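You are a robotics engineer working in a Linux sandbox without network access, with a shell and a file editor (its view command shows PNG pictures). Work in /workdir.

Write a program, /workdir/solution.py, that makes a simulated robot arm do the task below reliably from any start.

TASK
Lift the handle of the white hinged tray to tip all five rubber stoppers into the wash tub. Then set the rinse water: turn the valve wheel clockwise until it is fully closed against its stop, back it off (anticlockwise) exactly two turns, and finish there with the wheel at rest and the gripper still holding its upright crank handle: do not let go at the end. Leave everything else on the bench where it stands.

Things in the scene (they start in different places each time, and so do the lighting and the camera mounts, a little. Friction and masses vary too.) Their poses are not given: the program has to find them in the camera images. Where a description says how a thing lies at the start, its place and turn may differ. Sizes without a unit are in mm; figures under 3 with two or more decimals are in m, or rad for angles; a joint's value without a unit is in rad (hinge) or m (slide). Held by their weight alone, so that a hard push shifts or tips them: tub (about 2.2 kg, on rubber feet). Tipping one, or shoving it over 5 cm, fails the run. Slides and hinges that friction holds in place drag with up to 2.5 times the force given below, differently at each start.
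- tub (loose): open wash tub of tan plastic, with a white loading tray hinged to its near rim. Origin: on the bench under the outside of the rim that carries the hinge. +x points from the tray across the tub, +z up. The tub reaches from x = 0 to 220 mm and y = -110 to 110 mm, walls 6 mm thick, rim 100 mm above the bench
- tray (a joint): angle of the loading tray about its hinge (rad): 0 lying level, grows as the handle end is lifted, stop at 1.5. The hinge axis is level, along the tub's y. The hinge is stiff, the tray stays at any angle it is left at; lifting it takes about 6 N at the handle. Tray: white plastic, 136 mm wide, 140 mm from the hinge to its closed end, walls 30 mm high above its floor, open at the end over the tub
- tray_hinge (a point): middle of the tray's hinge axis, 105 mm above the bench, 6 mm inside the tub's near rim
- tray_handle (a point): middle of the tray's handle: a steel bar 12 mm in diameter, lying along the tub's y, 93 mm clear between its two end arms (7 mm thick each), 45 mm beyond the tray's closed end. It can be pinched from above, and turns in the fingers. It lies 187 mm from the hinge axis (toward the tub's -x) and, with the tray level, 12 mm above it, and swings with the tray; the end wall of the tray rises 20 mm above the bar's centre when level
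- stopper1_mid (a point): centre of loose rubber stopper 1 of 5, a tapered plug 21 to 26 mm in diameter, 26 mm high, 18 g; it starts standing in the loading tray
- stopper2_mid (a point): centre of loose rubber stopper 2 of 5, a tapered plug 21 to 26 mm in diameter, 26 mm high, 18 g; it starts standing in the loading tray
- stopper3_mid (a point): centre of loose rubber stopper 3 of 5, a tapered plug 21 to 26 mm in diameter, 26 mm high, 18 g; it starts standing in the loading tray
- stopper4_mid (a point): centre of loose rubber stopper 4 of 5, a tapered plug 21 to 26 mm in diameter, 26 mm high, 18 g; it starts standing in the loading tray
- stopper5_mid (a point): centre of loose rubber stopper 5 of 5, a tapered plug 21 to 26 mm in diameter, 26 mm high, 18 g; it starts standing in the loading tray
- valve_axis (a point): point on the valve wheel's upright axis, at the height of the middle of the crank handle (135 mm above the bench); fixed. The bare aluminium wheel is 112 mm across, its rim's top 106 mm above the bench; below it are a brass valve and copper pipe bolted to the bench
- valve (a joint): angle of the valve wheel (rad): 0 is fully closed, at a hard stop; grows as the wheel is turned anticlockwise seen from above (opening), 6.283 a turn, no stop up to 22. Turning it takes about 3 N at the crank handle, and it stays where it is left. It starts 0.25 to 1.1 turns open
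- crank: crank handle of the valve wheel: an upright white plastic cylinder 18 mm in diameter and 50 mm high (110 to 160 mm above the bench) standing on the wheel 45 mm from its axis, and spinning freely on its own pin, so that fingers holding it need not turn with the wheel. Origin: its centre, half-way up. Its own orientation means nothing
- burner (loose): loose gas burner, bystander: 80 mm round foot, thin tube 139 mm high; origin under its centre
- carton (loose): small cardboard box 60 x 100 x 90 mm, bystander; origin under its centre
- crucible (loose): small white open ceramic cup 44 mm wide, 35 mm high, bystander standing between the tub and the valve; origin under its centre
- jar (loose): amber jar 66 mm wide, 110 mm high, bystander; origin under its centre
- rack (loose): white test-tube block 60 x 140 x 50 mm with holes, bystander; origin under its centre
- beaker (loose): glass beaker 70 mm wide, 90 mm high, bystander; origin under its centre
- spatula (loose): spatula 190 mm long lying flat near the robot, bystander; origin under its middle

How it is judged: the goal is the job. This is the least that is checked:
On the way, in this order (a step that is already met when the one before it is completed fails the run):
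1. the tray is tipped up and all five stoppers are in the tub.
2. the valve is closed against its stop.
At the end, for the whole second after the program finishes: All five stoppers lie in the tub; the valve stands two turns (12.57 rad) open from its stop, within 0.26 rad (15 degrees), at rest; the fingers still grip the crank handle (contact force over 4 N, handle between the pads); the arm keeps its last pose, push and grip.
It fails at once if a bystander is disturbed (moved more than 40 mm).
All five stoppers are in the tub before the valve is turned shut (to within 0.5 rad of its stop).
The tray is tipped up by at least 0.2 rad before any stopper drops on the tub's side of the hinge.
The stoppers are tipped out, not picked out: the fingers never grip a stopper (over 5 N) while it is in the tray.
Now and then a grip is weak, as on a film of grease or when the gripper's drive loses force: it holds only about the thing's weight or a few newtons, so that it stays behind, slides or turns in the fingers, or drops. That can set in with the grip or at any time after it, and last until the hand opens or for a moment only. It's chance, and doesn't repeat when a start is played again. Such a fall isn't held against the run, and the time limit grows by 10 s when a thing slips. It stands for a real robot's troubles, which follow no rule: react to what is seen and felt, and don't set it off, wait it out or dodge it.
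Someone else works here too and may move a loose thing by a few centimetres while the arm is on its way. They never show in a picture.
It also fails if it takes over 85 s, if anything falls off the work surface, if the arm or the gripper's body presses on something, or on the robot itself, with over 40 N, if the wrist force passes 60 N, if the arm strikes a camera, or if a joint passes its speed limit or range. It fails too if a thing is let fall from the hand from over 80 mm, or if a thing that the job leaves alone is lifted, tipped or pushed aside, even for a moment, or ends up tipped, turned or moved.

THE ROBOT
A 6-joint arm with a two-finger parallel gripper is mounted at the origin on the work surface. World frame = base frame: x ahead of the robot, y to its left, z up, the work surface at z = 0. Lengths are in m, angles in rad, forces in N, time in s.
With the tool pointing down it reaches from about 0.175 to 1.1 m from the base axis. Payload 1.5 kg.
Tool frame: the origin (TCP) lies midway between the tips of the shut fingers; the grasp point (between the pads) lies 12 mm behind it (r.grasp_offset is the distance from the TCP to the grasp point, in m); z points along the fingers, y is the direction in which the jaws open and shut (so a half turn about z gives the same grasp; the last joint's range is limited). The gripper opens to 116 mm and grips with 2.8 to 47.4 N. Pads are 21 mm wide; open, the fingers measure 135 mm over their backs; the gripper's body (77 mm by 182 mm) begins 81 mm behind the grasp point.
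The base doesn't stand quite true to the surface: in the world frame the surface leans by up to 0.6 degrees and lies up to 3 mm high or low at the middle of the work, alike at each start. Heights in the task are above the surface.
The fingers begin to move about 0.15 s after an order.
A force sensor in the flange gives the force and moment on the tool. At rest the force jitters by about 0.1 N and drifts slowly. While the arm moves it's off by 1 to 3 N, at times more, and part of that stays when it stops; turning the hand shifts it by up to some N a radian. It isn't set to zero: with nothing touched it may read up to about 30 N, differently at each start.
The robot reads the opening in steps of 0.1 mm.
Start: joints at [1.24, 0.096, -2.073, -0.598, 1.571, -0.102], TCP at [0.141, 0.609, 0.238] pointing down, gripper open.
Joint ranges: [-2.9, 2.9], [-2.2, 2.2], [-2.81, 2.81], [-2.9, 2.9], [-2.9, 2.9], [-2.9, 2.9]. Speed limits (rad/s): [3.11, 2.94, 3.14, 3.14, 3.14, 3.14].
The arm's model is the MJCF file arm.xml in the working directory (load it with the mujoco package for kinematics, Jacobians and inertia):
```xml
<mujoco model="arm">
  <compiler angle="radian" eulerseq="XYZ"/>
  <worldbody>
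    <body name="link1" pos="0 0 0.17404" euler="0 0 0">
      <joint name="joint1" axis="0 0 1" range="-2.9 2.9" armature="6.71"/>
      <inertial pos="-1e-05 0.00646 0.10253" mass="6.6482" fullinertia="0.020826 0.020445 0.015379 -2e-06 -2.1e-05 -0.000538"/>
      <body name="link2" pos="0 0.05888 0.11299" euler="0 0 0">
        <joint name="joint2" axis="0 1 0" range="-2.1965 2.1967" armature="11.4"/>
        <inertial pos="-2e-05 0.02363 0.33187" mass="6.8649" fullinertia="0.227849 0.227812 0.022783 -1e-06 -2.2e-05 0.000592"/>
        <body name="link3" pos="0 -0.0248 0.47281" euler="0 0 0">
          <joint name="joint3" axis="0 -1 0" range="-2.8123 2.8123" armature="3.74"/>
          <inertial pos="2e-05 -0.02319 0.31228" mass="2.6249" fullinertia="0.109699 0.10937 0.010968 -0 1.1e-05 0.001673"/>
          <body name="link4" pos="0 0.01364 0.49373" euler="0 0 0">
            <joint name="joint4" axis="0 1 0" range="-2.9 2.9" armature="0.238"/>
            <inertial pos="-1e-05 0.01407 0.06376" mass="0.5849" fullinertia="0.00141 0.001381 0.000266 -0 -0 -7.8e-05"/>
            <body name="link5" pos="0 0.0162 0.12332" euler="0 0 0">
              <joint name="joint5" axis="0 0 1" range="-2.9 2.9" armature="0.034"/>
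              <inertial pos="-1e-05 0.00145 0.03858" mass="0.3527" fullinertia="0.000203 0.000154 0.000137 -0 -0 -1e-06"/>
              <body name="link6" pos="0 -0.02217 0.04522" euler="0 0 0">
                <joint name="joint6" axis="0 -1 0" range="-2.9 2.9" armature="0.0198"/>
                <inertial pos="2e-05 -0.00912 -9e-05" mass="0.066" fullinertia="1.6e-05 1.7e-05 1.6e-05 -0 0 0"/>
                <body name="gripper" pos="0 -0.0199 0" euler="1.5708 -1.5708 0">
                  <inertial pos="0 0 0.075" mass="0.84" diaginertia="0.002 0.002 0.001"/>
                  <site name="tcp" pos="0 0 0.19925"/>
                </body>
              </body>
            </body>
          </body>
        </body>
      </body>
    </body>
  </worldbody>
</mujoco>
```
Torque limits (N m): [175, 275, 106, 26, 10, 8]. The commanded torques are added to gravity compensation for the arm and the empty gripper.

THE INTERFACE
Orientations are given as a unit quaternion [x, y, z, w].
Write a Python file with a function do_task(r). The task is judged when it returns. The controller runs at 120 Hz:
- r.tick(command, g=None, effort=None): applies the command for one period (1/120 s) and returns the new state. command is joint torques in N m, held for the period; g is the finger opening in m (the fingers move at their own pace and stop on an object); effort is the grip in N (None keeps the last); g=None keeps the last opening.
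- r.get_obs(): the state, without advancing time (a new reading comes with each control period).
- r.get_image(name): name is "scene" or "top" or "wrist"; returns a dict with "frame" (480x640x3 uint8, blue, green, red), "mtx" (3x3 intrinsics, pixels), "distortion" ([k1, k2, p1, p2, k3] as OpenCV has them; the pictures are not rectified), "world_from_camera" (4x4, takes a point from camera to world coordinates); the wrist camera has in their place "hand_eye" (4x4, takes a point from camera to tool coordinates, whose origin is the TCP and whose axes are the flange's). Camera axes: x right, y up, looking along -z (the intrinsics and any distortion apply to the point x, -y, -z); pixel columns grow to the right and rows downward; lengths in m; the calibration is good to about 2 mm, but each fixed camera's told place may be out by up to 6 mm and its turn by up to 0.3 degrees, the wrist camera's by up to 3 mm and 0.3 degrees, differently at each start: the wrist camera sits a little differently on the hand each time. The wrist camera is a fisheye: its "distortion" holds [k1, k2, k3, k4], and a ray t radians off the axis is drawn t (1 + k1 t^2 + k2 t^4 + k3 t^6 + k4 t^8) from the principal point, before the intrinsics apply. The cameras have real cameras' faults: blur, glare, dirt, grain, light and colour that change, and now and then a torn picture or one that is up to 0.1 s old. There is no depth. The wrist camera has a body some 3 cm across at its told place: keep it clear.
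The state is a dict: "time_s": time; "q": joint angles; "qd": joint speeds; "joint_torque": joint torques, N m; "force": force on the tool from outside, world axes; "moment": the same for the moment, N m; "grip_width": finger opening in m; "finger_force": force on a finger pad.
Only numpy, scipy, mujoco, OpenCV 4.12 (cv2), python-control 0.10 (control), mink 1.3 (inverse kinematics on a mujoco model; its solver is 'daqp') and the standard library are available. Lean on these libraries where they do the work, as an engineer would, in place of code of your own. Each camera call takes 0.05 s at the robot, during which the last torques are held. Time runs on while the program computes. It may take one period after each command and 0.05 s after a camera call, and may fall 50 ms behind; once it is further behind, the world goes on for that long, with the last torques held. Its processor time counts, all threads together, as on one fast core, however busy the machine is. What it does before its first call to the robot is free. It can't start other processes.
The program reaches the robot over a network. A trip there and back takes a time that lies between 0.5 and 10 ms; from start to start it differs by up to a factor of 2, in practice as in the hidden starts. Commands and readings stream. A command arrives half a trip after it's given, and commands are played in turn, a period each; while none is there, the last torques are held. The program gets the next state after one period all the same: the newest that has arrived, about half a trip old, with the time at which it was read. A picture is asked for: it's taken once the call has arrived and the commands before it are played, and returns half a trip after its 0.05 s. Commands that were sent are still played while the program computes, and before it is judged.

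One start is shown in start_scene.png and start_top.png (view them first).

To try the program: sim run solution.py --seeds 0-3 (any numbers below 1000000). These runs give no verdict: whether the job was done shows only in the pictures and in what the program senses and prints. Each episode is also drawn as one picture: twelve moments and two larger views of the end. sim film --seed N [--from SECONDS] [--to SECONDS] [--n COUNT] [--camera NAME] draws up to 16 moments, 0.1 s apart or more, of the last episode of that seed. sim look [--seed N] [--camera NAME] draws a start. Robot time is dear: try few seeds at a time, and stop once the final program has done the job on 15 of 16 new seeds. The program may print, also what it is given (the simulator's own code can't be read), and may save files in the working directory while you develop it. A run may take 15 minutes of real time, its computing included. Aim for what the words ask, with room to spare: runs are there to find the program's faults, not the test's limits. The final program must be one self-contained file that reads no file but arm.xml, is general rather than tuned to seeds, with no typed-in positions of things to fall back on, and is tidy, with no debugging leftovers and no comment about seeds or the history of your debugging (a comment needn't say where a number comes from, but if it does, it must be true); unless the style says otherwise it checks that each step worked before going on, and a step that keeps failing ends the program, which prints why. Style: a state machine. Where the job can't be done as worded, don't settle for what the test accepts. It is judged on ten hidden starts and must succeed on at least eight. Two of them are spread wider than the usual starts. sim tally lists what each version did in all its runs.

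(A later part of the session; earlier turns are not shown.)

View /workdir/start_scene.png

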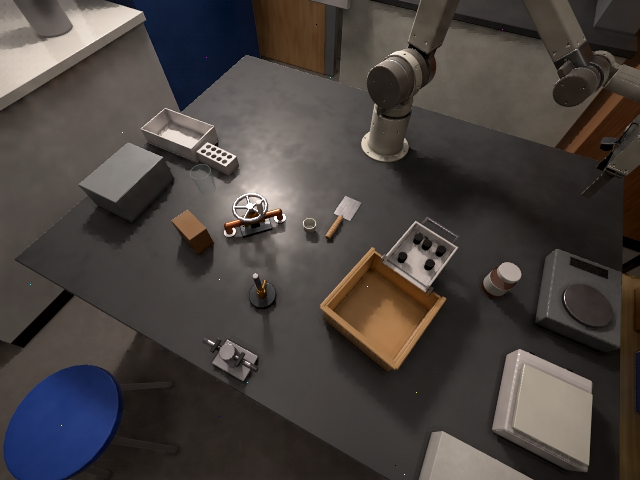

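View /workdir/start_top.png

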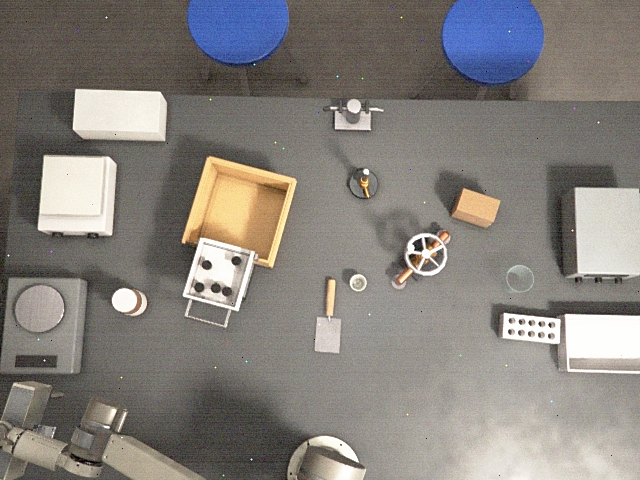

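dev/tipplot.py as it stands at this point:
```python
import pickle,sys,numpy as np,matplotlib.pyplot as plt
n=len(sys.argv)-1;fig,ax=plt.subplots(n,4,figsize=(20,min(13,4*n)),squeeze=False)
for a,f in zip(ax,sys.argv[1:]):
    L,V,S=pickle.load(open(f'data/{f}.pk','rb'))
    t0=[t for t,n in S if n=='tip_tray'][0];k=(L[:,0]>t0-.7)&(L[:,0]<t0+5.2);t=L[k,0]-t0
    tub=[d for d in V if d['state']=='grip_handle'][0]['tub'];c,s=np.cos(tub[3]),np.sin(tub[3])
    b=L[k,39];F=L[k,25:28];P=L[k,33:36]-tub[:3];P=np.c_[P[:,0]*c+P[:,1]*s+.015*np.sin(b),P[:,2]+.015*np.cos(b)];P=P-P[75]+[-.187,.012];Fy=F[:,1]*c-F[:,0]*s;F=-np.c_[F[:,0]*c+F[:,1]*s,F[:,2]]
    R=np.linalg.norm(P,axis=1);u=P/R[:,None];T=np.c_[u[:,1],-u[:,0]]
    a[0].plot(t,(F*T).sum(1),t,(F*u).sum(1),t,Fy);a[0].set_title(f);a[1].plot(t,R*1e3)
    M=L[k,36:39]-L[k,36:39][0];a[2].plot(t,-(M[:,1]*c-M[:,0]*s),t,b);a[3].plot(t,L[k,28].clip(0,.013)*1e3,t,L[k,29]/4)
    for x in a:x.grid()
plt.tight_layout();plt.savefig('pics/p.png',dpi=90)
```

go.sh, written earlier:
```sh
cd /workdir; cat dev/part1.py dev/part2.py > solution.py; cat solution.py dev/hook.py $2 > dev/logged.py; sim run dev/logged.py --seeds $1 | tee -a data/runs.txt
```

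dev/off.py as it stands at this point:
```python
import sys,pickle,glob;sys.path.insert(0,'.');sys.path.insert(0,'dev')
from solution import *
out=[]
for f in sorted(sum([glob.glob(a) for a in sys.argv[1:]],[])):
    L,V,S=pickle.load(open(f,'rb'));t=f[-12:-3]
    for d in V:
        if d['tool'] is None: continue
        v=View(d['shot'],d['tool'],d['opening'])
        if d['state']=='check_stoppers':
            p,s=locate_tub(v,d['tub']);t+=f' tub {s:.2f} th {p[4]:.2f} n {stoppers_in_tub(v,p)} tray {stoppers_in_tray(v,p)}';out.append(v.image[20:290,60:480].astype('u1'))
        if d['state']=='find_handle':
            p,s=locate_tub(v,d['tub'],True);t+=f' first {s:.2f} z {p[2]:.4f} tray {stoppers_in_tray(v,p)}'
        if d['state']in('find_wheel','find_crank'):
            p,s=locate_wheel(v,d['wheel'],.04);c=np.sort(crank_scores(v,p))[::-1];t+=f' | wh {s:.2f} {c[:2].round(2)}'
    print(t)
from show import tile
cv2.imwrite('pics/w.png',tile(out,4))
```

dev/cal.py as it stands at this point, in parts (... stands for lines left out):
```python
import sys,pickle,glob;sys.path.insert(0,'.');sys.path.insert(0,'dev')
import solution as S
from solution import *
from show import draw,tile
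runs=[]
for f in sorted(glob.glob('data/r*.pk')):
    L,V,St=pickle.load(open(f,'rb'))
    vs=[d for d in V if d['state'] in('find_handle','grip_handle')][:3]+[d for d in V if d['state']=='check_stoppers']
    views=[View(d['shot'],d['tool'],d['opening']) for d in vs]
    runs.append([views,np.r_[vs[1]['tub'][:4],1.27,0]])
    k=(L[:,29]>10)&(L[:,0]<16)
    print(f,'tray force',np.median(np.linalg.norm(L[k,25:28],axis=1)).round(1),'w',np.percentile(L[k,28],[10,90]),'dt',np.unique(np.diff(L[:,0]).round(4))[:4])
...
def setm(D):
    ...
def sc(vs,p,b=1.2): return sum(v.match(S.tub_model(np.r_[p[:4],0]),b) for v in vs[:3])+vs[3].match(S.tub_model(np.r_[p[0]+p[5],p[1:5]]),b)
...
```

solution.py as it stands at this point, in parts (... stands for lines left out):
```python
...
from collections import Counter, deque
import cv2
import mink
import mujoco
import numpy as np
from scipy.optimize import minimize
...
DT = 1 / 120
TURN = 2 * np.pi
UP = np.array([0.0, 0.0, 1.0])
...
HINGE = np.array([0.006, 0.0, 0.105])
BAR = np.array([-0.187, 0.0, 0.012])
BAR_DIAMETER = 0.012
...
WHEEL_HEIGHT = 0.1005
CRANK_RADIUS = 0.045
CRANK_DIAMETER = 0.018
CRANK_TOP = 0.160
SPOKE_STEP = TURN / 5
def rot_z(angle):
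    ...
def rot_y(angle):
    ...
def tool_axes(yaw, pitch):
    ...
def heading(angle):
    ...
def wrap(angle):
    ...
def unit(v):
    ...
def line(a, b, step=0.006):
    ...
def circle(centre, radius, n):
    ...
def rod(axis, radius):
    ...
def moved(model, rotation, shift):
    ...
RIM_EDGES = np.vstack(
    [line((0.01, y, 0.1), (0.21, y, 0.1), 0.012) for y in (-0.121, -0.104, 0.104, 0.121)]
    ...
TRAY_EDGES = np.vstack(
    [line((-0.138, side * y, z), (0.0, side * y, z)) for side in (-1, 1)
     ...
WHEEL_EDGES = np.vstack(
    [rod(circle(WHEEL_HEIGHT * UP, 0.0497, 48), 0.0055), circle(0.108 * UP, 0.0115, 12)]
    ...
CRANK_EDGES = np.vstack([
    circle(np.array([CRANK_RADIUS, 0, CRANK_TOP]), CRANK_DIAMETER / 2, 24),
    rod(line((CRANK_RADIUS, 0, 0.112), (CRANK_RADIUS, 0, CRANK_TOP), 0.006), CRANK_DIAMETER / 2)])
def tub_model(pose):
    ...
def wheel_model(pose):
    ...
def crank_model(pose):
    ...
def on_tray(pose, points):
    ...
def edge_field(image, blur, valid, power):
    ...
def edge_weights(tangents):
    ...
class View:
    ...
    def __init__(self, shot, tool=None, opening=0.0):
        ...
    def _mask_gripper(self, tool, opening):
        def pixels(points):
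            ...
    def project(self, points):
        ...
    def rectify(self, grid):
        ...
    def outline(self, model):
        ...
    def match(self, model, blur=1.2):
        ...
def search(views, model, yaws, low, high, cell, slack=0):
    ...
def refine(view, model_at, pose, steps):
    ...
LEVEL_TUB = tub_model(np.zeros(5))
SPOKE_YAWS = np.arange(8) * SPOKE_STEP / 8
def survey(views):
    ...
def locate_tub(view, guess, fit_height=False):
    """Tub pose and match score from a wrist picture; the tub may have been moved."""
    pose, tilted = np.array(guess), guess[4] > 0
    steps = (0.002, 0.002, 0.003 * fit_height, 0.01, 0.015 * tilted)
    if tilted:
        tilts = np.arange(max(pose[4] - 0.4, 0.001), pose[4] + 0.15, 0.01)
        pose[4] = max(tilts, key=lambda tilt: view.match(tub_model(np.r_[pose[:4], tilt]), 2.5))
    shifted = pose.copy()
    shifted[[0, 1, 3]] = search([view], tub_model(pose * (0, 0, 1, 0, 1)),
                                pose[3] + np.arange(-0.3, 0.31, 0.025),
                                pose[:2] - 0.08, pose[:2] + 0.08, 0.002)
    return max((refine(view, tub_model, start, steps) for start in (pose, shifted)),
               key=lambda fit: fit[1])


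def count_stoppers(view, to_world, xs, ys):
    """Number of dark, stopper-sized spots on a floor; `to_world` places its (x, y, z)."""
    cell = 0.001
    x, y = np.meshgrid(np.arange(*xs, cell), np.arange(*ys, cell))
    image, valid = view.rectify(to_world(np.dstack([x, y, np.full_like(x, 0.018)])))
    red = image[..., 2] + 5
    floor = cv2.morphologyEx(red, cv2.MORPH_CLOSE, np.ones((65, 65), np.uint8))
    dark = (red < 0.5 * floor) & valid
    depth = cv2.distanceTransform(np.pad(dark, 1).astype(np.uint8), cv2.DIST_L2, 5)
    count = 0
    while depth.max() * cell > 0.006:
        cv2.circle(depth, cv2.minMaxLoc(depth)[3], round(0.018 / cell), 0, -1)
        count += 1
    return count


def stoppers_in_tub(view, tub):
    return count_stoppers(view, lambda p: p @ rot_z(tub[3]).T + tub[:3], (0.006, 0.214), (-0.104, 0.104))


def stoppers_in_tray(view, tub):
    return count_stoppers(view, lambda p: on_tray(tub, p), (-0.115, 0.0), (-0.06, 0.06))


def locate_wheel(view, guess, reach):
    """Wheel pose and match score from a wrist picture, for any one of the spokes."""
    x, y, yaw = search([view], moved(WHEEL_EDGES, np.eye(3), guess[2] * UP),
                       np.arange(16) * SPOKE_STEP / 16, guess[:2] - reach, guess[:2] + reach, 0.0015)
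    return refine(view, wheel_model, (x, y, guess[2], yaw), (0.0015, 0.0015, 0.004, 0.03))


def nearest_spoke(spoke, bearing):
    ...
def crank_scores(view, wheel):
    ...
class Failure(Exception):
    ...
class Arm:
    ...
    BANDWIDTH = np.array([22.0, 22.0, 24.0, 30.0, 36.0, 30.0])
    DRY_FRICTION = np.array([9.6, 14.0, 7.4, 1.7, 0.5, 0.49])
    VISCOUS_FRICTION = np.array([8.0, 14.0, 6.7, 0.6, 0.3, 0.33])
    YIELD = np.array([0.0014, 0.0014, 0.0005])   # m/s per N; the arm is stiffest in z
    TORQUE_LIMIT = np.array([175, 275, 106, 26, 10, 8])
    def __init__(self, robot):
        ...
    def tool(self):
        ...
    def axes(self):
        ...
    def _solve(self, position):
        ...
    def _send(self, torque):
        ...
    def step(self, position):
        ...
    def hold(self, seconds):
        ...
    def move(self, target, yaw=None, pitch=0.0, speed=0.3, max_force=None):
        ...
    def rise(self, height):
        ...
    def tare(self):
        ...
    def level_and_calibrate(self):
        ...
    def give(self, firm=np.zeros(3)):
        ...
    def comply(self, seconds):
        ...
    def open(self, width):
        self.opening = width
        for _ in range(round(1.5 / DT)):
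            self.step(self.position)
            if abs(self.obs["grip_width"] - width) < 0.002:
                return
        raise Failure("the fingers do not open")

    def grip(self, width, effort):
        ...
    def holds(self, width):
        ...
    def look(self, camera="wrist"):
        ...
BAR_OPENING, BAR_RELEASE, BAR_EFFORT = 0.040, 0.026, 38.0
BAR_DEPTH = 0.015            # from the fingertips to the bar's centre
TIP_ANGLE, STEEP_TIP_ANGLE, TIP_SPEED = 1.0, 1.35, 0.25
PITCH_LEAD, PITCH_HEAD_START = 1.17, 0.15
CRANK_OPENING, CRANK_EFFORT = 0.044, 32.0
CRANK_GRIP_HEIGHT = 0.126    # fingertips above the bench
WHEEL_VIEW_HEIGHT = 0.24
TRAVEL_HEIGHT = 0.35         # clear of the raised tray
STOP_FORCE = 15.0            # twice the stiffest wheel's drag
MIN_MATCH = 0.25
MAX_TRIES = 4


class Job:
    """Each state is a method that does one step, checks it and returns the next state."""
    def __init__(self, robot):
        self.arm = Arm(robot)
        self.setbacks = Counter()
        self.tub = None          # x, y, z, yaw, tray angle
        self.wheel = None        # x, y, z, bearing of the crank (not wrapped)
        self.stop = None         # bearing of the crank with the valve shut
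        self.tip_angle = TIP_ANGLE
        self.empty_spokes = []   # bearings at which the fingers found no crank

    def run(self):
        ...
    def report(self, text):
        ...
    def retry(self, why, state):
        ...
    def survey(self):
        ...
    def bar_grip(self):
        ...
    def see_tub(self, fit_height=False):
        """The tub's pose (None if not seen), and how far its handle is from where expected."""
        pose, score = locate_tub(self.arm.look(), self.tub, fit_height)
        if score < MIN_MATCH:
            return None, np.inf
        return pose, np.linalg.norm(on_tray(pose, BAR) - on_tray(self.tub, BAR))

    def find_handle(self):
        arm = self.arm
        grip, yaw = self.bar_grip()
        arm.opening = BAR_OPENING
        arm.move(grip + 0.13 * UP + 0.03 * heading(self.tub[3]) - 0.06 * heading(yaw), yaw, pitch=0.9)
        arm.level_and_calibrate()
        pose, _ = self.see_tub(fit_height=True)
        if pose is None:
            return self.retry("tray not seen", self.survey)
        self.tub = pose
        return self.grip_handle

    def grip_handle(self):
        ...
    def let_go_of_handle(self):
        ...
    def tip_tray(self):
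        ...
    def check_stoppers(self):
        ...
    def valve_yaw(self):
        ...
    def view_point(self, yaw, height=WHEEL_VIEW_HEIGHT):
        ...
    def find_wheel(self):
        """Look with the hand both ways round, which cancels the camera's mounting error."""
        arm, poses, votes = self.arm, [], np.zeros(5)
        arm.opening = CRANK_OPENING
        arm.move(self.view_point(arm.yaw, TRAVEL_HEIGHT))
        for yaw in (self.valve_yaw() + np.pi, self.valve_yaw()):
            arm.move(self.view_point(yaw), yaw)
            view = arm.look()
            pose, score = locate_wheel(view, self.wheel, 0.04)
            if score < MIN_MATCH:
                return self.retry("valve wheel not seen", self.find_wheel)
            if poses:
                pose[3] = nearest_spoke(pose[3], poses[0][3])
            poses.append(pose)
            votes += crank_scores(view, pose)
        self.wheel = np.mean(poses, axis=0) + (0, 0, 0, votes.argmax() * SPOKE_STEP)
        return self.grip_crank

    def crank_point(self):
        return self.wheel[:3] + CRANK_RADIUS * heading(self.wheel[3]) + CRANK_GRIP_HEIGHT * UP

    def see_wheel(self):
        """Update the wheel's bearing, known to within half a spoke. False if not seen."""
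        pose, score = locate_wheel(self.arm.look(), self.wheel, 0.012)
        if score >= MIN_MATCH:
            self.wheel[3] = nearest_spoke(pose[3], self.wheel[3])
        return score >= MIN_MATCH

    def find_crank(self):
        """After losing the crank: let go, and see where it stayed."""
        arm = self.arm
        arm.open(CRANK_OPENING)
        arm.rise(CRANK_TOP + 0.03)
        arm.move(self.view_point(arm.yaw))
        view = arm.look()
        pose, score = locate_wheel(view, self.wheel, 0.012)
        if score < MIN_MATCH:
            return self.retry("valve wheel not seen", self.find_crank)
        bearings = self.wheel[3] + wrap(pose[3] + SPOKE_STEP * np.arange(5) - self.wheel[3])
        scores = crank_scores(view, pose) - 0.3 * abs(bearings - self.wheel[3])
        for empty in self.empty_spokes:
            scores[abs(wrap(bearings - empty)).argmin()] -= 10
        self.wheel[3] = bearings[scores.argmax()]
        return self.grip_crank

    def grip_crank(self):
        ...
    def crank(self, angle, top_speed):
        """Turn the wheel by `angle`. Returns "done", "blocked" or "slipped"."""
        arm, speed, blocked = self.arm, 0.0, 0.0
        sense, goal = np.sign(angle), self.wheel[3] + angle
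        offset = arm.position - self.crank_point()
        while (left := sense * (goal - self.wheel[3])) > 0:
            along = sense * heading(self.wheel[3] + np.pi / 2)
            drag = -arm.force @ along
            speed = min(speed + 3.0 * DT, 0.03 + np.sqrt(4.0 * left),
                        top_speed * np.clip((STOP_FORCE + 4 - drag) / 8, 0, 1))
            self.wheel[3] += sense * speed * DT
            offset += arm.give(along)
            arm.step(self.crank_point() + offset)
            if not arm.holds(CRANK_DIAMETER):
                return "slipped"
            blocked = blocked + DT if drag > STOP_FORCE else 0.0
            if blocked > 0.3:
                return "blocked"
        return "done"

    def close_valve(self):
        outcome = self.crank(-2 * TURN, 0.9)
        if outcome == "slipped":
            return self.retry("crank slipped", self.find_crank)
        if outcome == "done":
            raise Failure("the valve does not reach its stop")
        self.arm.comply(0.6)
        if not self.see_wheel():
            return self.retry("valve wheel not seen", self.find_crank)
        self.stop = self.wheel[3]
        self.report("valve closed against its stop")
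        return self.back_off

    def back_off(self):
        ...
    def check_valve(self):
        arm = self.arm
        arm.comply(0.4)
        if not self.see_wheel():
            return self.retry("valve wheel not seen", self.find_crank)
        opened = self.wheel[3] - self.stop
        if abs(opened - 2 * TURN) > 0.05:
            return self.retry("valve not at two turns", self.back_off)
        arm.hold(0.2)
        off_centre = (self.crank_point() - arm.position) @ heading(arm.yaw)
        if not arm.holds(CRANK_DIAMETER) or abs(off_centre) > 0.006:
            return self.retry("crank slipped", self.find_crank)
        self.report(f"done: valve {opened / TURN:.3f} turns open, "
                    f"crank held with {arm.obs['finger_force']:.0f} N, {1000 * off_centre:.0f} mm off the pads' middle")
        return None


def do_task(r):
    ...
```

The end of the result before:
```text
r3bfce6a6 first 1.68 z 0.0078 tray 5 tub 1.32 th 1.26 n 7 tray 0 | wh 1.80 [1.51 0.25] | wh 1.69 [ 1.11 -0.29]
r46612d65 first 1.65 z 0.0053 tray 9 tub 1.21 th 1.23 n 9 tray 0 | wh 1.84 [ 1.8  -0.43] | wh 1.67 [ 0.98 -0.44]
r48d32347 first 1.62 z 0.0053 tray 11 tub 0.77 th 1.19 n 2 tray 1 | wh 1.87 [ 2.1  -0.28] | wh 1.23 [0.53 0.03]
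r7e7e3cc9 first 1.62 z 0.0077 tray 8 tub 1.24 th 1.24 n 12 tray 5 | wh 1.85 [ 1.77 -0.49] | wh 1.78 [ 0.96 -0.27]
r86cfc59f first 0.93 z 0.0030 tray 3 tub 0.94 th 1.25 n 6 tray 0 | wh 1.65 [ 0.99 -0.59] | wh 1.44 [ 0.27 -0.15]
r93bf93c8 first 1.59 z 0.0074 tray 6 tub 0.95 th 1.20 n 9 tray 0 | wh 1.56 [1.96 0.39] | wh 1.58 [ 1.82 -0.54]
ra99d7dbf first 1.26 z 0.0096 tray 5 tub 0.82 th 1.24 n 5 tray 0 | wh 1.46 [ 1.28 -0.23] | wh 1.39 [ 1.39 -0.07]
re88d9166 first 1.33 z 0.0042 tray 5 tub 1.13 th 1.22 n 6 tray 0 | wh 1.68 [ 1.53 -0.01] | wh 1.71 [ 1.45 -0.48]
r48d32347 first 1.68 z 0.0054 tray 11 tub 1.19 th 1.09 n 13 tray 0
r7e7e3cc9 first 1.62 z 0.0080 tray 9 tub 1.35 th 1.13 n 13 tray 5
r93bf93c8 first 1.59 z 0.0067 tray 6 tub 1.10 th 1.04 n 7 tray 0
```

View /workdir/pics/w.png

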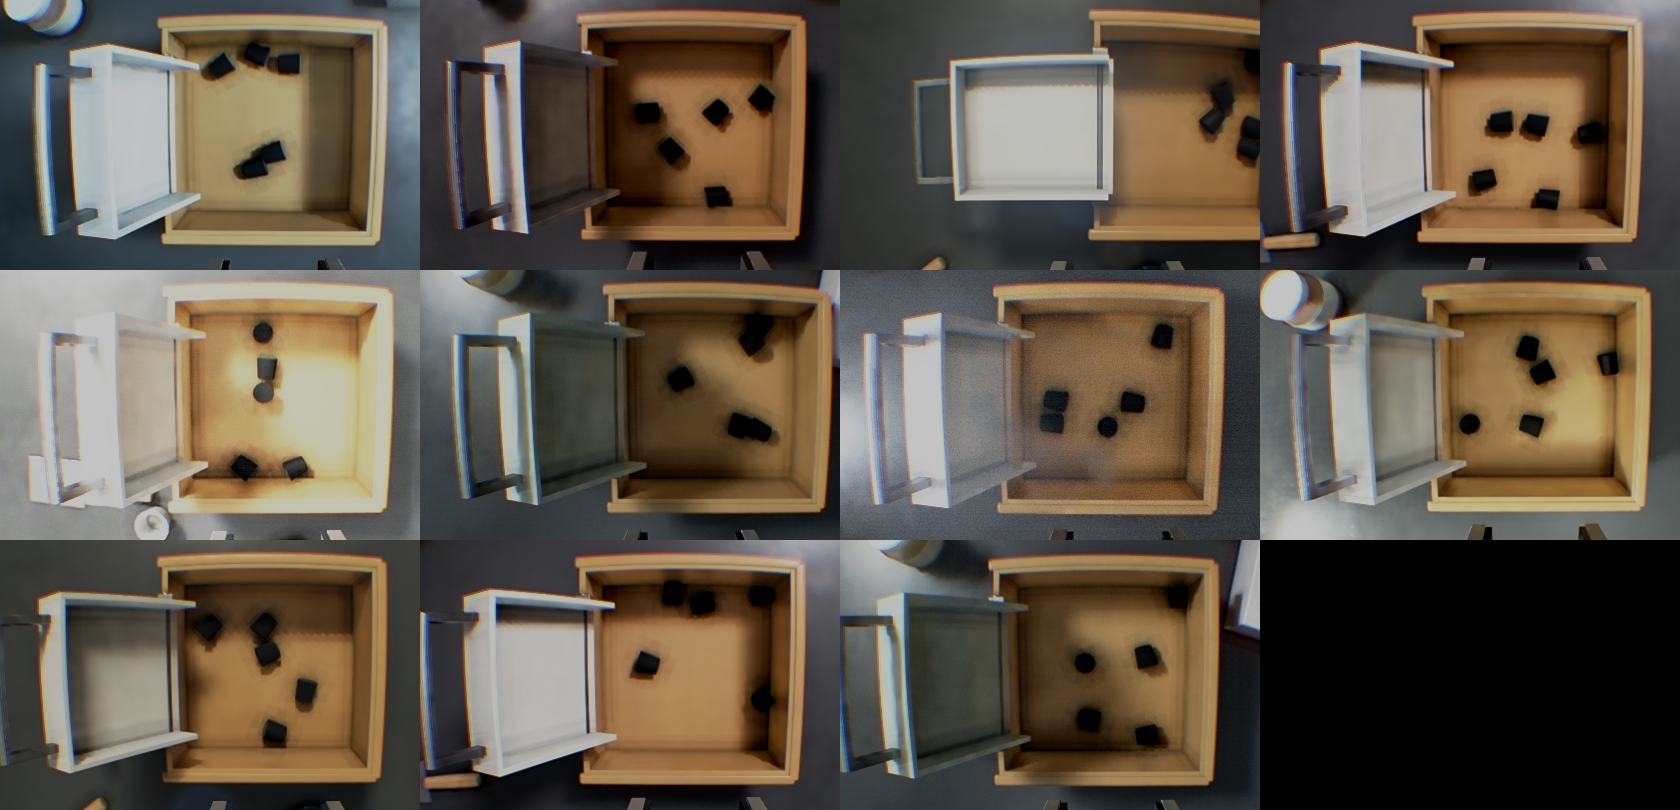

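```bash
cd /workdir; python - <<'E'
s=open('dev/part2.py').read()
i=s.index("def count_stoppers");j=s.index("def locate_wheel")
s=s[:i]+'''def floor_picture(view, to_world, xs, ys):
    """A floor at 1 mm a pixel, at the height of stoppers on it; `to_world` places its points."""
    x, y = np.meshgrid(np.arange(*xs, 0.001), np.arange(*ys, 0.001))
    return view.rectify(to_world(np.dstack([x, y, np.full_like(x, 0.018)])))


def count_spots(mask):
    """Number of stopper-sized spots in a floor picture's mask, touching or not."""
    mask = cv2.medianBlur(np.pad(mask, 4).astype(np.uint8), 5)
    depth, count = cv2.distanceTransform(mask, cv2.DIST_L2, 5), 0
    while depth.max() > 6:
        cv2.circle(depth, cv2.minMaxLoc(depth)[3], 18, 0, -1)
        count += 1
    return count


def stoppers_in_tub(view, tub):
    """Stoppers are dark and colourless, while the tub is tan even in shadow."""
    image, valid = floor_picture(view, lambda p: p @ rot_z(tub[3]).T + tub[:3],
                                 (0.004, 0.216), (-0.106, 0.106))
    red, tan = image[..., 2], image[..., 2] - image[..., 0]
    dark = red < 0.7 * np.median(red)
    grey = np.percentile(np.where(dark, tan, tan.max()), 1)
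    return count_spots(valid & dark & (tan - grey < 0.2 * (np.median(tan) - grey)))


def stoppers_in_tray(view, tub):
    """Stoppers are darker than the tray all round them; the walls' shadows are long."""
    image, valid = floor_picture(view, lambda p: on_tray(tub, p), (-0.125, 0.005), (-0.064, 0.064))
    light = image.mean(axis=2) + 5
    around = np.minimum(*(cv2.morphologyEx(light, cv2.MORPH_CLOSE, np.ones(shape, np.uint8))
                          for shape in ((1, 55), (55, 1))))
    return count_spots(valid & (light < 0.55 * around))


'''+s[j:]
open('dev/part2.py','w').write(s)
s=open('dev/off.py').read()
s=s.replace("out=[]","out=[]\nimport solution as SS\n_c=SS.count_spots;M=[]\ndef cs(m): M.append(m);return _c(m)\nSS.count_spots=cs")
s=s.replace("out.append(v.image[20:290,60:480].astype('u1'))","im=floor_picture(v,lambda q:q@rot_z(p[3]).T+p[:3],(.004,.216),(-.106,.106))[0].astype('u1');cv2.drawContours(im,cv2.findContours(M[-2].astype('u1'),1,1)[0],-1,(0,255,0));out.append(im)").replace("tile(out,4)","tile(out,8)")
open('dev/off.py','w').write(s)
E
cat dev/part1.py dev/part2.py > solution.py; OPENBLAS_NUM_THREADS=1 python dev/off.py 'data/old/*.pk' 'data/r*.pk' | cut -c1-70
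```

View /workdir/pics/w.png

```text
r3bfce6a6 first 1.68 z 0.0078 tray 5 tub 1.32 th 1.26 n 5 tray 0 | wh 
r46612d65 first 1.65 z 0.0053 tray 5 tub 1.21 th 1.23 n 5 tray 0 | wh 
r48d32347 first 1.62 z 0.0053 tray 4 tub 0.77 th 1.19 n 4 tray 0 | wh 
r7e7e3cc9 first 1.62 z 0.0077 tray 7 tub 1.24 th 1.24 n 5 tray 0 | wh 
r86cfc59f first 0.93 z 0.0030 tray 1 tub 0.94 th 1.25 n 5 tray 0 | wh 
r93bf93c8 first 1.59 z 0.0074 tray 5 tub 0.95 th 1.20 n 5 tray 0 | wh 
ra99d7dbf first 1.26 z 0.0096 tray 5 tub 0.82 th 1.24 n 5 tray 0 | wh 
re88d9166 first 1.33 z 0.0042 tray 5 tub 1.13 th 1.22 n 5 tray 0 | wh 
r48d32347 first 1.68 z 0.0054 tray 4 tub 1.19 th 1.09 n 5 tray 0
r7e7e3cc9 first 1.62 z 0.0080 tray 7 tub 1.35 th 1.13 n 5 tray 0
r93bf93c8 first 1.59 z 0.0067 tray 5 tub 1.10 th 1.04 n 5 tray 0
```

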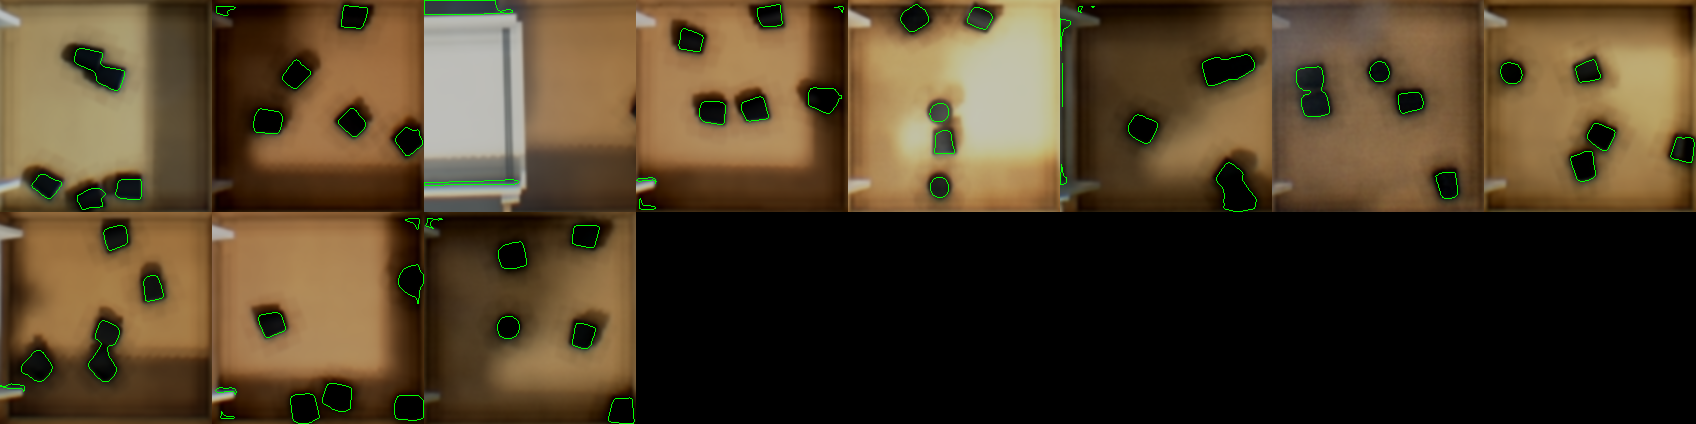

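```bash
cd /workdir; mv data/r*.pk data/b/; sh dev/go.sh 8-15 | grep -v drawn; python dev/tipplot.py $(cd data; ls r*.pk | sed s/.pk//)
```

View /workdir/pics/p.png

```text
seed 8: ran (41.93 s, 1.38 s of it while the program computed)
  peaks (forces smoothed over 0.04 s; joint_speed as a share of its limit): {'wrist_N': 19.43, 'joint_speed': 0.67}
  printed:
     17.6 s  five stoppers in the tub; tray at 1.01 rad, tub 1 mm from where it stood
     30.7 s  valve closed against its stop
     40.6 s  done: valve 1.997 turns open, crank held with 32 N, 2 mm off the pads' middle
    LOG r1d8f4d62 [(0.0, 'survey'), (0.7, 'find_handle'), (5.0, 'grip_handle'), (9.0, 'tip_tray'), (14.4, 'check_stoppers'), (17.6, 'find_wheel'), (24.2, 'grip_crank'), (26.9, 'close_valve'), (30.7, 'back_off'), (39.7, 'check_valve')]
seed 9: ran (45.76 s, 1.33 s of it while the program computed)
  peaks (forces smoothed over 0.04 s; joint_speed as a share of its limit): {'wrist_N': 23.28, 'joint_speed': 0.67}
  printed:
     18.4 s  five stoppers in the tub; tray at 1.01 rad, tub 1 mm from where it stood
     34.6 s  valve closed against its stop
     44.5 s  done: valve 2.005 turns open, crank held with 32 N, -1 mm off the pads' middle
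    LOG r5d780914 [(0.0, 'survey'), (0.7, 'find_handle'), (5.9, 'grip_handle'), (9.9, 'tip_tray'), (15.3, 'check_stoppers'), (18.4, 'find_wheel'), (24.2, 'grip_crank'), (27.0, 'close_valve'), (34.6, 'back_off'), (43.5, 'check_valve')]
seed 10: ran (45.52 s, 1.41 s of it while the program computed)
  peaks (forces smoothed over 0.04 s; joint_speed as a share of its limit): {'wrist_N': 21.02, 'joint_speed': 0.67}
  printed:
     18.0 s  five stoppers in the tub; tray at 1.01 rad, tub 3 mm from where it stood
     33.3 s  valve closed against its stop
     42.9 s  valve not at two turns; trying again
     44.2 s  done: valve 2.002 turns open, crank held with 32 N, -1 mm off the pads' middle
    LOG rc5dd9034 [(0.0, 'survey'), (0.7, 'find_handle'), (5.5, 'grip_handle'), (9.5, 'tip_tray'), (14.9, 'check_stoppers'), (18.0, 'find_wheel'), (24.4, 'grip_crank'), (27.3, 'close_valve'), (33.3, 'back_off'), (42.2, 'check_valve'), (42.9, 'back_off'), (43.3, 'check_valve')]
seed 11: ran (43.02 s, 1.31 s of it while the program computed)
  peaks (forces smoothed over 0.04 s; joint_speed as a share of its limit): {'wrist_N': 18.51, 'joint_speed': 0.67}
  printed:
     17.6 s  five stoppers in the tub; tray at 1.00 rad, tub 0 mm from where it stood
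     31.8 s  valve closed against its stop
     41.7 s  done: valve 2.005 turns open, crank held with 32 N, -1 mm off the pads' middle
    LOG r91da69d2 [(0.0, 'survey'), (0.7, 'find_handle'), (5.0, 'grip_handle'), (9.0, 'tip_tray'), (14.4, 'check_stoppers'), (17.6, 'find_wheel'), (24.0, 'grip_crank'), (26.7, 'close_valve'), (31.8, 'back_off'), (40.8, 'check_valve')]
seed 12: ran (46.51 s, 1.46 s of it while the program computed)
  peaks (forces smoothed over 0.04 s; joint_speed as a share of its limit): {'wrist_N': 18.26, 'joint_speed': 0.67}
  printed:
     17.5 s  five stoppers in the tub; tray at 1.00 rad, tub 2 mm from where it stood
     35.2 s  valve closed against its stop
     45.2 s  done: valve 1.999 turns open, crank held with 32 N, 1 mm off the pads' middle
    LOG racc8db4a [(0.0, 'survey'), (0.7, 'find_handle'), (4.9, 'grip_handle'), (8.9, 'tip_tray'), (14.3, 'check_stoppers'), (17.5, 'find_wheel'), (24.4, 'grip_crank'), (27.2, 'close_valve'), (35.2, 'back_off'), (44.2, 'check_valve')]
seed 13: ran (42.11 s, 1.43 s of it while the program computed)
  peaks (forces smoothed over 0.04 s; joint_speed as a share of its limit): {'wrist_N': 19.18, 'joint_speed': 0.68}
  printed:
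     17.9 s  five stoppers in the tub; tray at 1.01 rad, tub 0 mm from where it stood
     30.8 s  valve closed against its stop
     40.8 s  done: valve 2.002 turns open, crank held with 32 N, -1 mm off the pads' middle
    LOG rd718bf18 [(0.0, 'survey'), (0.7, 'find_handle'), (5.3, 'grip_handle'), (9.3, 'tip_tray'), (14.7, 'check_stoppers'), (17.9, 'find_wheel'), (23.9, 'grip_crank'), (26.6, 'close_valve'), (30.8, 'back_off'), (39.8, 'check_valve')]
seed 14: ran (45.42 s, 1.53 s of it while the program computed)
  peaks (forces smoothed over 0.04 s; joint_speed as a share of its limit): {'wrist_N': 19.36, 'joint_speed': 0.67}
  printed:
     17.9 s  five stoppers in the tub; tray at 1.01 rad, tub 1 mm from where it stood
     34.1 s  valve closed against its stop
     44.1 s  done: valve 2.004 turns open, crank held with 32 N, -1 mm off the pads' middle
    LOG r75e58a2d [(0.0, 'survey'), (0.7, 'find_handle'), (5.3, 'grip_handle'), (9.3, 'tip_tray'), (14.7, 'check_stoppers'), (17.9, 'find_wheel'), (23.9, 'grip_crank'), (26.8, 'close_valve'), (34.1, 'back_off'), (43.1, 'check_valve')]
seed 15: ran (43.28 s, 1.38 s of it while the program computed)
  peaks (forces smoothed over 0.04 s; joint_speed as a share of its limit): {'wrist_N': 19.88, 'joint_speed': 0.67}
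  printed:
     18.0 s  five stoppers in the tub; tray at 1.01 rad, tub 3 mm from where it stood
     32.0 s  valve closed against its stop
     42.0 s  done: valve 2.006 turns open, crank held with 32 N, -0 mm off the pads' middle
    LOG r5e2336e7 [(0.0, 'survey'), (0.7, 'find_handle'), (5.4, 'grip_handle'), (9.5, 'tip_tray'), (14.9, 'check_stoppers'), (18.0, 'find_wheel'), (24.2, 'grip_crank'), (27.0, 'close_valve'), (32.0, 'back_off'), (41.0, 'check_valve')]
8 run
```

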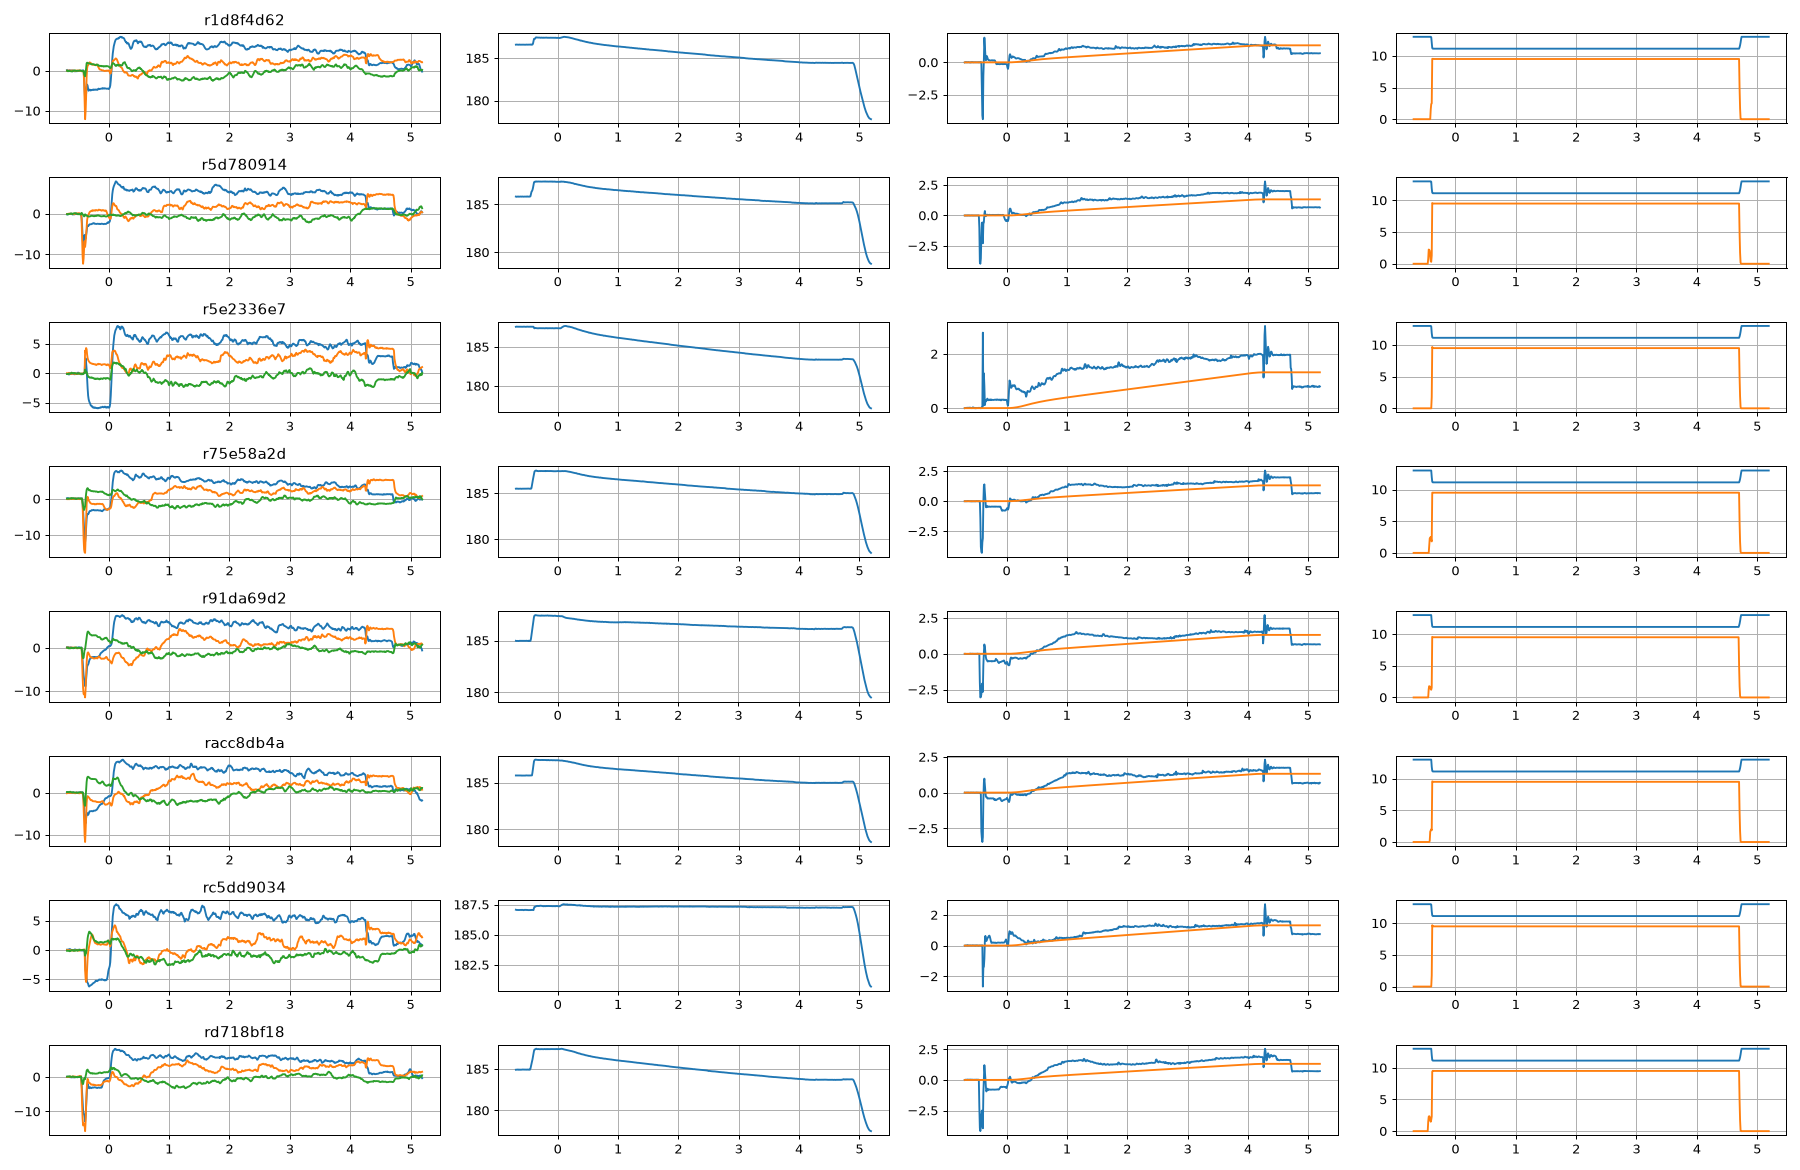

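```bash
cd /workdir; python - <<'E'
s=open('dev/part2.py').read()
def rep(a,b):
    global s
    assert s.count(a)==1,(a,s.count(a)); s=s.replace(a,b)
def block(a,b,new):
    global s
    i=s.index(a);j=s.index(b,i);s=s[:i]+new+s[j:]
rep('''    return max((refine(view, tub_model, start, steps) for start in (pose, shifted)),
               key=lambda fit: fit[1])
''','''    here, elsewhere = (refine(view, tub_model, start, steps) for start in (pose, shifted))
    return elsewhere if elsewhere[1] > 1.05 * here[1] else here
''')
rep('if abs(self.obs["grip_width"] - width) < 0.002:','if self.obs["grip_width"] > width - 0.002:')
rep('return self.retry("tray not seen", self.survey)','return self.retry("tray not seen", self.find_handle if self.tub[4] else self.survey)')
rep("STOP_FORCE = 15.0            # twice the stiffest wheel's drag","STOP_FORCE = 17.0            # over twice the stiffest wheel's drag")
rep("(STOP_FORCE + 4 - drag) / 8","(STOP_FORCE + 3 - drag) / 9")
rep("locate_wheel(view, self.wheel, 0.04)","locate_wheel(view, self.wheel, 0.05)")
block("    def see_wheel","    def find_crank",'''    def see_crank_in_hand(self):
        """Measure the wheel's bearing by its spokes; True if the crank is firmly mid-pad."""
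        arm = self.arm
        pose, score = locate_wheel(arm.look(), self.wheel, 0.012)
        if score < MIN_MATCH:
            return False
        self.wheel[3] = nearest_spoke(pose[3], self.wheel[3])
        arm.hold(0.1)
        off_centre = np.linalg.norm((self.crank_point() - arm.tool()[:3, 3])[:2])
        return off_centre < 0.007 and arm.holds(CRANK_DIAMETER)

''')
block("        self.arm.comply(0.6)","        self.stop =",'''        self.arm.comply(0.6)
        if not self.see_crank_in_hand():
            return self.retry("crank not seen between the pads", self.find_crank)
''')
block("        if not self.see_wheel","        return None",'''        if not self.see_crank_in_hand():
            return self.retry("crank not seen between the pads", self.find_crank)
        opened = self.wheel[3] - self.stop
        if abs(opened - 2 * TURN) > 0.06:
            return self.retry("valve not at two turns", self.back_off)
        self.report(f"done: valve {opened / TURN:.3f} turns open, "
                    f"crank held with {arm.obs['finger_force']:.0f} N")
''')
open('dev/part2.py','w').write(s)
E
cat dev/part1.py dev/part2.py > solution.py
cat > dev/kin.py <<'E'
import sys,itertools;sys.path.insert(0,'.')
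import solution as S
from solution import *
class R:
    def get_obs(s): return dict(q=np.array([1.24,0.096,-2.073,-0.598,1.571,-0.102]),qd=np.zeros(6),force=np.zeros(3),time_s=0,grip_width=.1,finger_force=0)
def send(a,t): a.obs.update(q=a.q_ref,qd=a.qd_ref);Q.append(np.r_[a.q_ref,a.qd_ref,np.linalg.norm(a.tool()[:3,3]-a.position),a.obs['time_s']]);a.obs['time_s']+=DT
Arm._send=send;Arm.look=lambda *a:None;Arm.holds=lambda *a:True;Arm.grip=lambda *a:True
S.locate_tub=lambda v,g,f=0:(g.copy(),1);S.locate_wheel=lambda v,g,r:(g.copy(),1);S.crank_scores=lambda *a:np.arange(5);S.stoppers_in_tub=lambda *a:5;S.stoppers_in_tray=lambda *a:0
Job.report=lambda *a:0
W=[(.36,-.08),(.36,-.48),(.73,-.08),(.73,-.48)]
for i,(x,y,w) in enumerate(itertools.product((.49,.74),(-.03,.42),(-.5,0,.5))):
    Q=[];j=Job(R());j.tub=np.array([x,y,.006,w,0]);j.wheel=np.r_[W[i%4],0,0.];st=j.find_handle
    while st!=j.close_valve: st=st()
    j.crank(-TURN,1.5);Q=np.array(Q)
    print(x,y,w,W[i%4],'min',Q[:,:6].min(0).round(2),'max',Q[:,:6].max(0).round(2),'v',abs(Q[:,6:12]).max(0).round(1),'err',Q[:,12].max().round(4),Q[Q[:,12].argmax(),13].round(1))
E
OPENBLAS_NUM_THREADS=1 python dev/kin.py
cat > dev/marg.py <<'E'
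import sys,pickle,glob;sys.path.insert(0,'.');sys.path.insert(0,'dev')
import solution as SS
from solution import *
def peaks(mask):
    mask = cv2.medianBlur(np.pad(mask, 4).astype(np.uint8), 5);d=cv2.distanceTransform(mask, cv2.DIST_L2, 5);o=[]
    for i in range(6): o.append(round(float(d.max()),1));cv2.circle(d, cv2.minMaxLoc(d)[3], 18, 0, -1)
    return o
SS.count_spots=peaks
for f in sorted(sum([glob.glob(a) for a in sys.argv[1:]],[])):
    L,V,S=pickle.load(open(f,'rb'));t=f[-12:-3]
    for d in V:
        if d['tool'] is None: continue
        v=View(d['shot'],d['tool'],d['opening'])
        if d['state']=='check_stoppers':
            p,s=locate_tub(v,d['tub']);t+=f' |chk {s:.2f} {stoppers_in_tub(v,p)[4:]} {stoppers_in_tray(v,p)[0]}|'
        elif 'handle' in d['state']:
            p,s=locate_tub(v,d['tub'],d['state']=='find_handle');g=d['tub']+(.03,-.03,0,.1,0);p2,_=locate_tub(v,g,d['state']=='find_handle')
            t+=f" {s:.2f}/{1e3*np.linalg.norm(on_tray(p,BAR)-on_tray(d['tub'],BAR)):.0f}/{1e3*np.linalg.norm(on_tray(p,BAR)-on_tray(p2,BAR)):.0f}"
        elif d['state']in('find_wheel','find_crank'):
            p,s=locate_wheel(v,d['wheel'],.05);c=np.sort(crank_scores(v,p))[::-1];t+=f' wh {s:.2f} {c[0]-c[1]:.2f} z{1e3*p[2]:.0f}'
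        else:
            w=d['wheel'];p,s=locate_wheel(v,w,.012);b=nearest_spoke(p[3],w[3]);t+=f" in {s:.2f}/{1e3*np.linalg.norm((w[:3]+.045*heading(b)-d['tool'][:3,3])[:2]):.1f}"
    print(t)
E
OPENBLAS_NUM_THREADS=1 python dev/marg.py 'data/old/*.pk' 'data/r*.pk'
```

```text
0.49 -0.03 -0.5 (0.36, -0.08) min [-0.52 -0.72 -2.79 -0.9   1.57 -1.55] max [ 1.24  0.39 -1.63  0.86  1.92  1.8 ] v [1.7 1.  0.7 1.4 0.6 2.2] err 0.0 1.2
0.49 -0.03 0 (0.36, -0.48) min [-1.11 -0.66 -2.81 -0.9   1.35 -2.63] max [ 1.24  0.42 -1.59  0.88  1.83  0.61] v [1.5 0.9 0.7 1.3 0.7 2.1] err 0.0098 6.3
0.49 -0.03 0.5 (0.73, -0.08) min [-0.54 -0.48 -2.75 -0.93  1.02 -2.61] max [ 1.24  0.53 -1.65  0.82  1.77  0.94] v [1.3 0.8 0.7 1.2 0.9 2.1] err 0.0 1.3
0.49 0.42 -0.5 (0.73, -0.48) min [-0.71 -0.06 -2.24 -0.92  1.57 -1.76] max [ 1.24  0.77 -1.3   0.77  2.47  1.47] v [1.1 0.6 0.7 1.2 1.1 2.1] err 0.0 0.7
0.49 0.42 0 (0.36, -0.08) min [-0.52 -0.65 -2.79 -0.96  1.57 -2.04] max [ 1.24  0.64 -1.25  0.97  2.06  1.3 ] v [1.2 0.9 0.8 1.7 0.9 2.2] err 0.0 0.7
0.49 0.42 0.5 (0.36, -0.48) min [-1.11 -0.34 -2.5  -0.98  1.55 -2.9 ] max [ 1.24  0.73 -1.11  1.05  1.84  0.11] v [1.1 0.8 0.9 1.8 0.7 2.3] err 0.0894 16.8
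0.74 -0.03 -0.5 (0.73, -0.08) min [-0.26 -0.16 -2.27 -0.93  1.57 -1.5 ] max [ 1.24  0.94 -0.75  1.19  1.88  1.94] v [1.3 0.8 1.  1.5 0.4 2.1] err 0.0 1.2
0.74 -0.03 0 (0.73, -0.48) min [-0.71 -0.18 -2.31 -0.95  1.42 -2.25] max [ 1.24  0.99 -0.65  1.25  1.79  0.97] v [1.2 0.9 1.1 1.6 0.4 2.1] err 0.0 1.3
0.74 -0.03 0.5 (0.36, -0.08) min [-0.52 -0.64 -2.79 -0.92  1.05 -2.51] max [ 1.24  0.91 -0.8   1.14  1.74  0.8 ] v [1.1 1.2 1.2 1.5 0.8 2.1] err 0.0 1.4
0.74 0.42 -0.5 (0.36, -0.48) min [-1.11 -0.19 -2.31 -0.9   1.57 -2.15] max [ 1.24  1.06 -0.53  1.2   2.36  1.11] v [1.1 0.7 1.  1.5 1.  2.1] err 0.0 0.8
0.74 0.42 0 (0.73, -0.08) min [-0.25 -0.02 -2.67 -0.84  1.57 -1.81] max [1.24 2.2  1.82 2.3  1.94 1.44] v [  1.1 196.8 384.9 188.7   0.6   2.1] err 0.7731 10.9
0.74 0.42 0.5 (0.73, -0.48) min [-0.71 -0.01 -2.67 -0.86  1.47 -2.74] max [1.24 2.15 1.62 2.3  1.8  0.47] v [  1.  201.3 394.7 194.2   0.9   2.1] err 0.784 10.8
r3bfce6a6 1.68/11/0 0.96/3/0 0.58/2/0 |chk 1.32 [9.8, 0.0] 0.0| wh 1.80 1.24 z-2 wh 1.69 1.41 z-1 in 1.22/0.5 in 1.25/1.1
r46612d65 1.65/10/0 1.02/3/0 0.69/8/0 |chk 1.21 [10.6, 5.0] 0.0| wh 1.84 2.30 z-6 wh 1.67 1.70 z-7 in 1.18/0.5 in 1.17/0.5
r48d32347 1.62/8/0 0.99/7/0 0.71/2/0 |chk 0.75 [3.0, 2.8] 2.2| wh 1.87 2.35 z-4 wh 1.23 0.39 z0 in 0.82/1.4 in 0.85/0.6
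r7e7e3cc9 1.62/8/0 1.05/2/0 0.75/1/0 0.98/4/0 1.06/1/0 0.73/2/0 |chk 1.24 [10.2, 3.0] 2.2| wh 1.85 2.03 z-3 wh 1.77 1.29 z-4 in 1.07/1.9 in 1.06/1.8
r86cfc59f 0.93/6/0 0.64/3/0 0.41/45/0 |chk 0.94 [9.0, 0.0] 0.0| wh 1.66 1.58 z2 wh 1.44 0.42 z0 in 0.66/0.6 in 0.84/1.7 in 0.76/1.5
r93bf93c8 1.59/11/0 0.90/3/0 0.62/2/0 |chk 0.95 [11.0, 4.4] 0.0| wh 1.56 1.34 z-2 wh 1.58 2.04 z-6 in 0.86/1.3 in 0.85/0.8
ra99d7dbf 1.26/10/0 0.66/3/1 0.43/2/0 |chk 0.82 [9.8, 0.0] 0.0| wh 1.46 1.51 z2 wh 1.39 1.46 z0 in 0.81/0.9 in 0.79/0.3
re88d9166 1.33/8/0 0.87/2/0 0.51/2/0 |chk 1.13 [10.2, 0.0] 0.0| wh 1.68 1.58 z-7 wh 1.71 1.94 z-6 in 1.04/1.3 in 1.03/0.6
r1d8f4d62 1.51/7/0 0.96/0/0 0.57/0/0 |chk 1.29 [10.2, 2.8] 0.0| wh 1.77 1.05 z0 wh 1.71 1.24 z-3 in 0.75/2.5 in 0.77/2.1
r5d780914 1.59/6/0 0.94/1/0 0.63/1/2 |chk 1.40 [9.6, 2.0] 0.0| wh 1.64 1.84 z-6 wh 1.52 2.17 z3 in 0.90/0.5 in 1.00/0.5
r5e2336e7 1.58/9/0 1.04/0/0 0.67/0/0 |chk 1.42 [9.2, 2.0] 3.2| wh 1.36 1.69 z-6 wh 1.58 2.33 z-6 in 1.05/0.7 in 1.06/0.6
r75e58a2d 1.40/11/0 0.94/0/0 0.61/0/0 |chk 1.37 [9.8, 1.4] 0.0| wh 1.45 0.95 z-6 wh 1.48 1.15 z-5 in 0.94/0.8 in 0.98/0.4
r91da69d2 1.42/13/0 0.95/0/0 0.57/0/0 |chk 1.17 [10.0, 0.0] 0.0| wh 1.55 1.90 z-3 wh 1.60 0.57 z-5 in 0.79/0.7 in 0.79/0.7
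racc8db4a 1.52/7/0 0.94/0/0 0.61/0/0 |chk 1.38 [10.4, 2.8] 3.6| wh 1.57 1.36 z1 wh 1.75 1.70 z-3 in 0.77/1.5 in 0.75/1.5
rc5dd9034 1.63/9/0 1.03/0/0 0.67/1/1 |chk 1.23 [10.0, 1.0] 0.0| wh 1.86 0.93 z-6 wh 1.79 1.28 z-6 in 1.10/1.5 in 1.18/1.0 in 1.11/1.4
rd718bf18 1.68/8/0 1.06/1/0 0.72/0/0 |chk 1.51 [10.8, 3.6] 3.0| wh 2.05 1.65 z-4 wh 1.81 2.01 z-3 in 0.90/0.7 in 0.93/0.5
```

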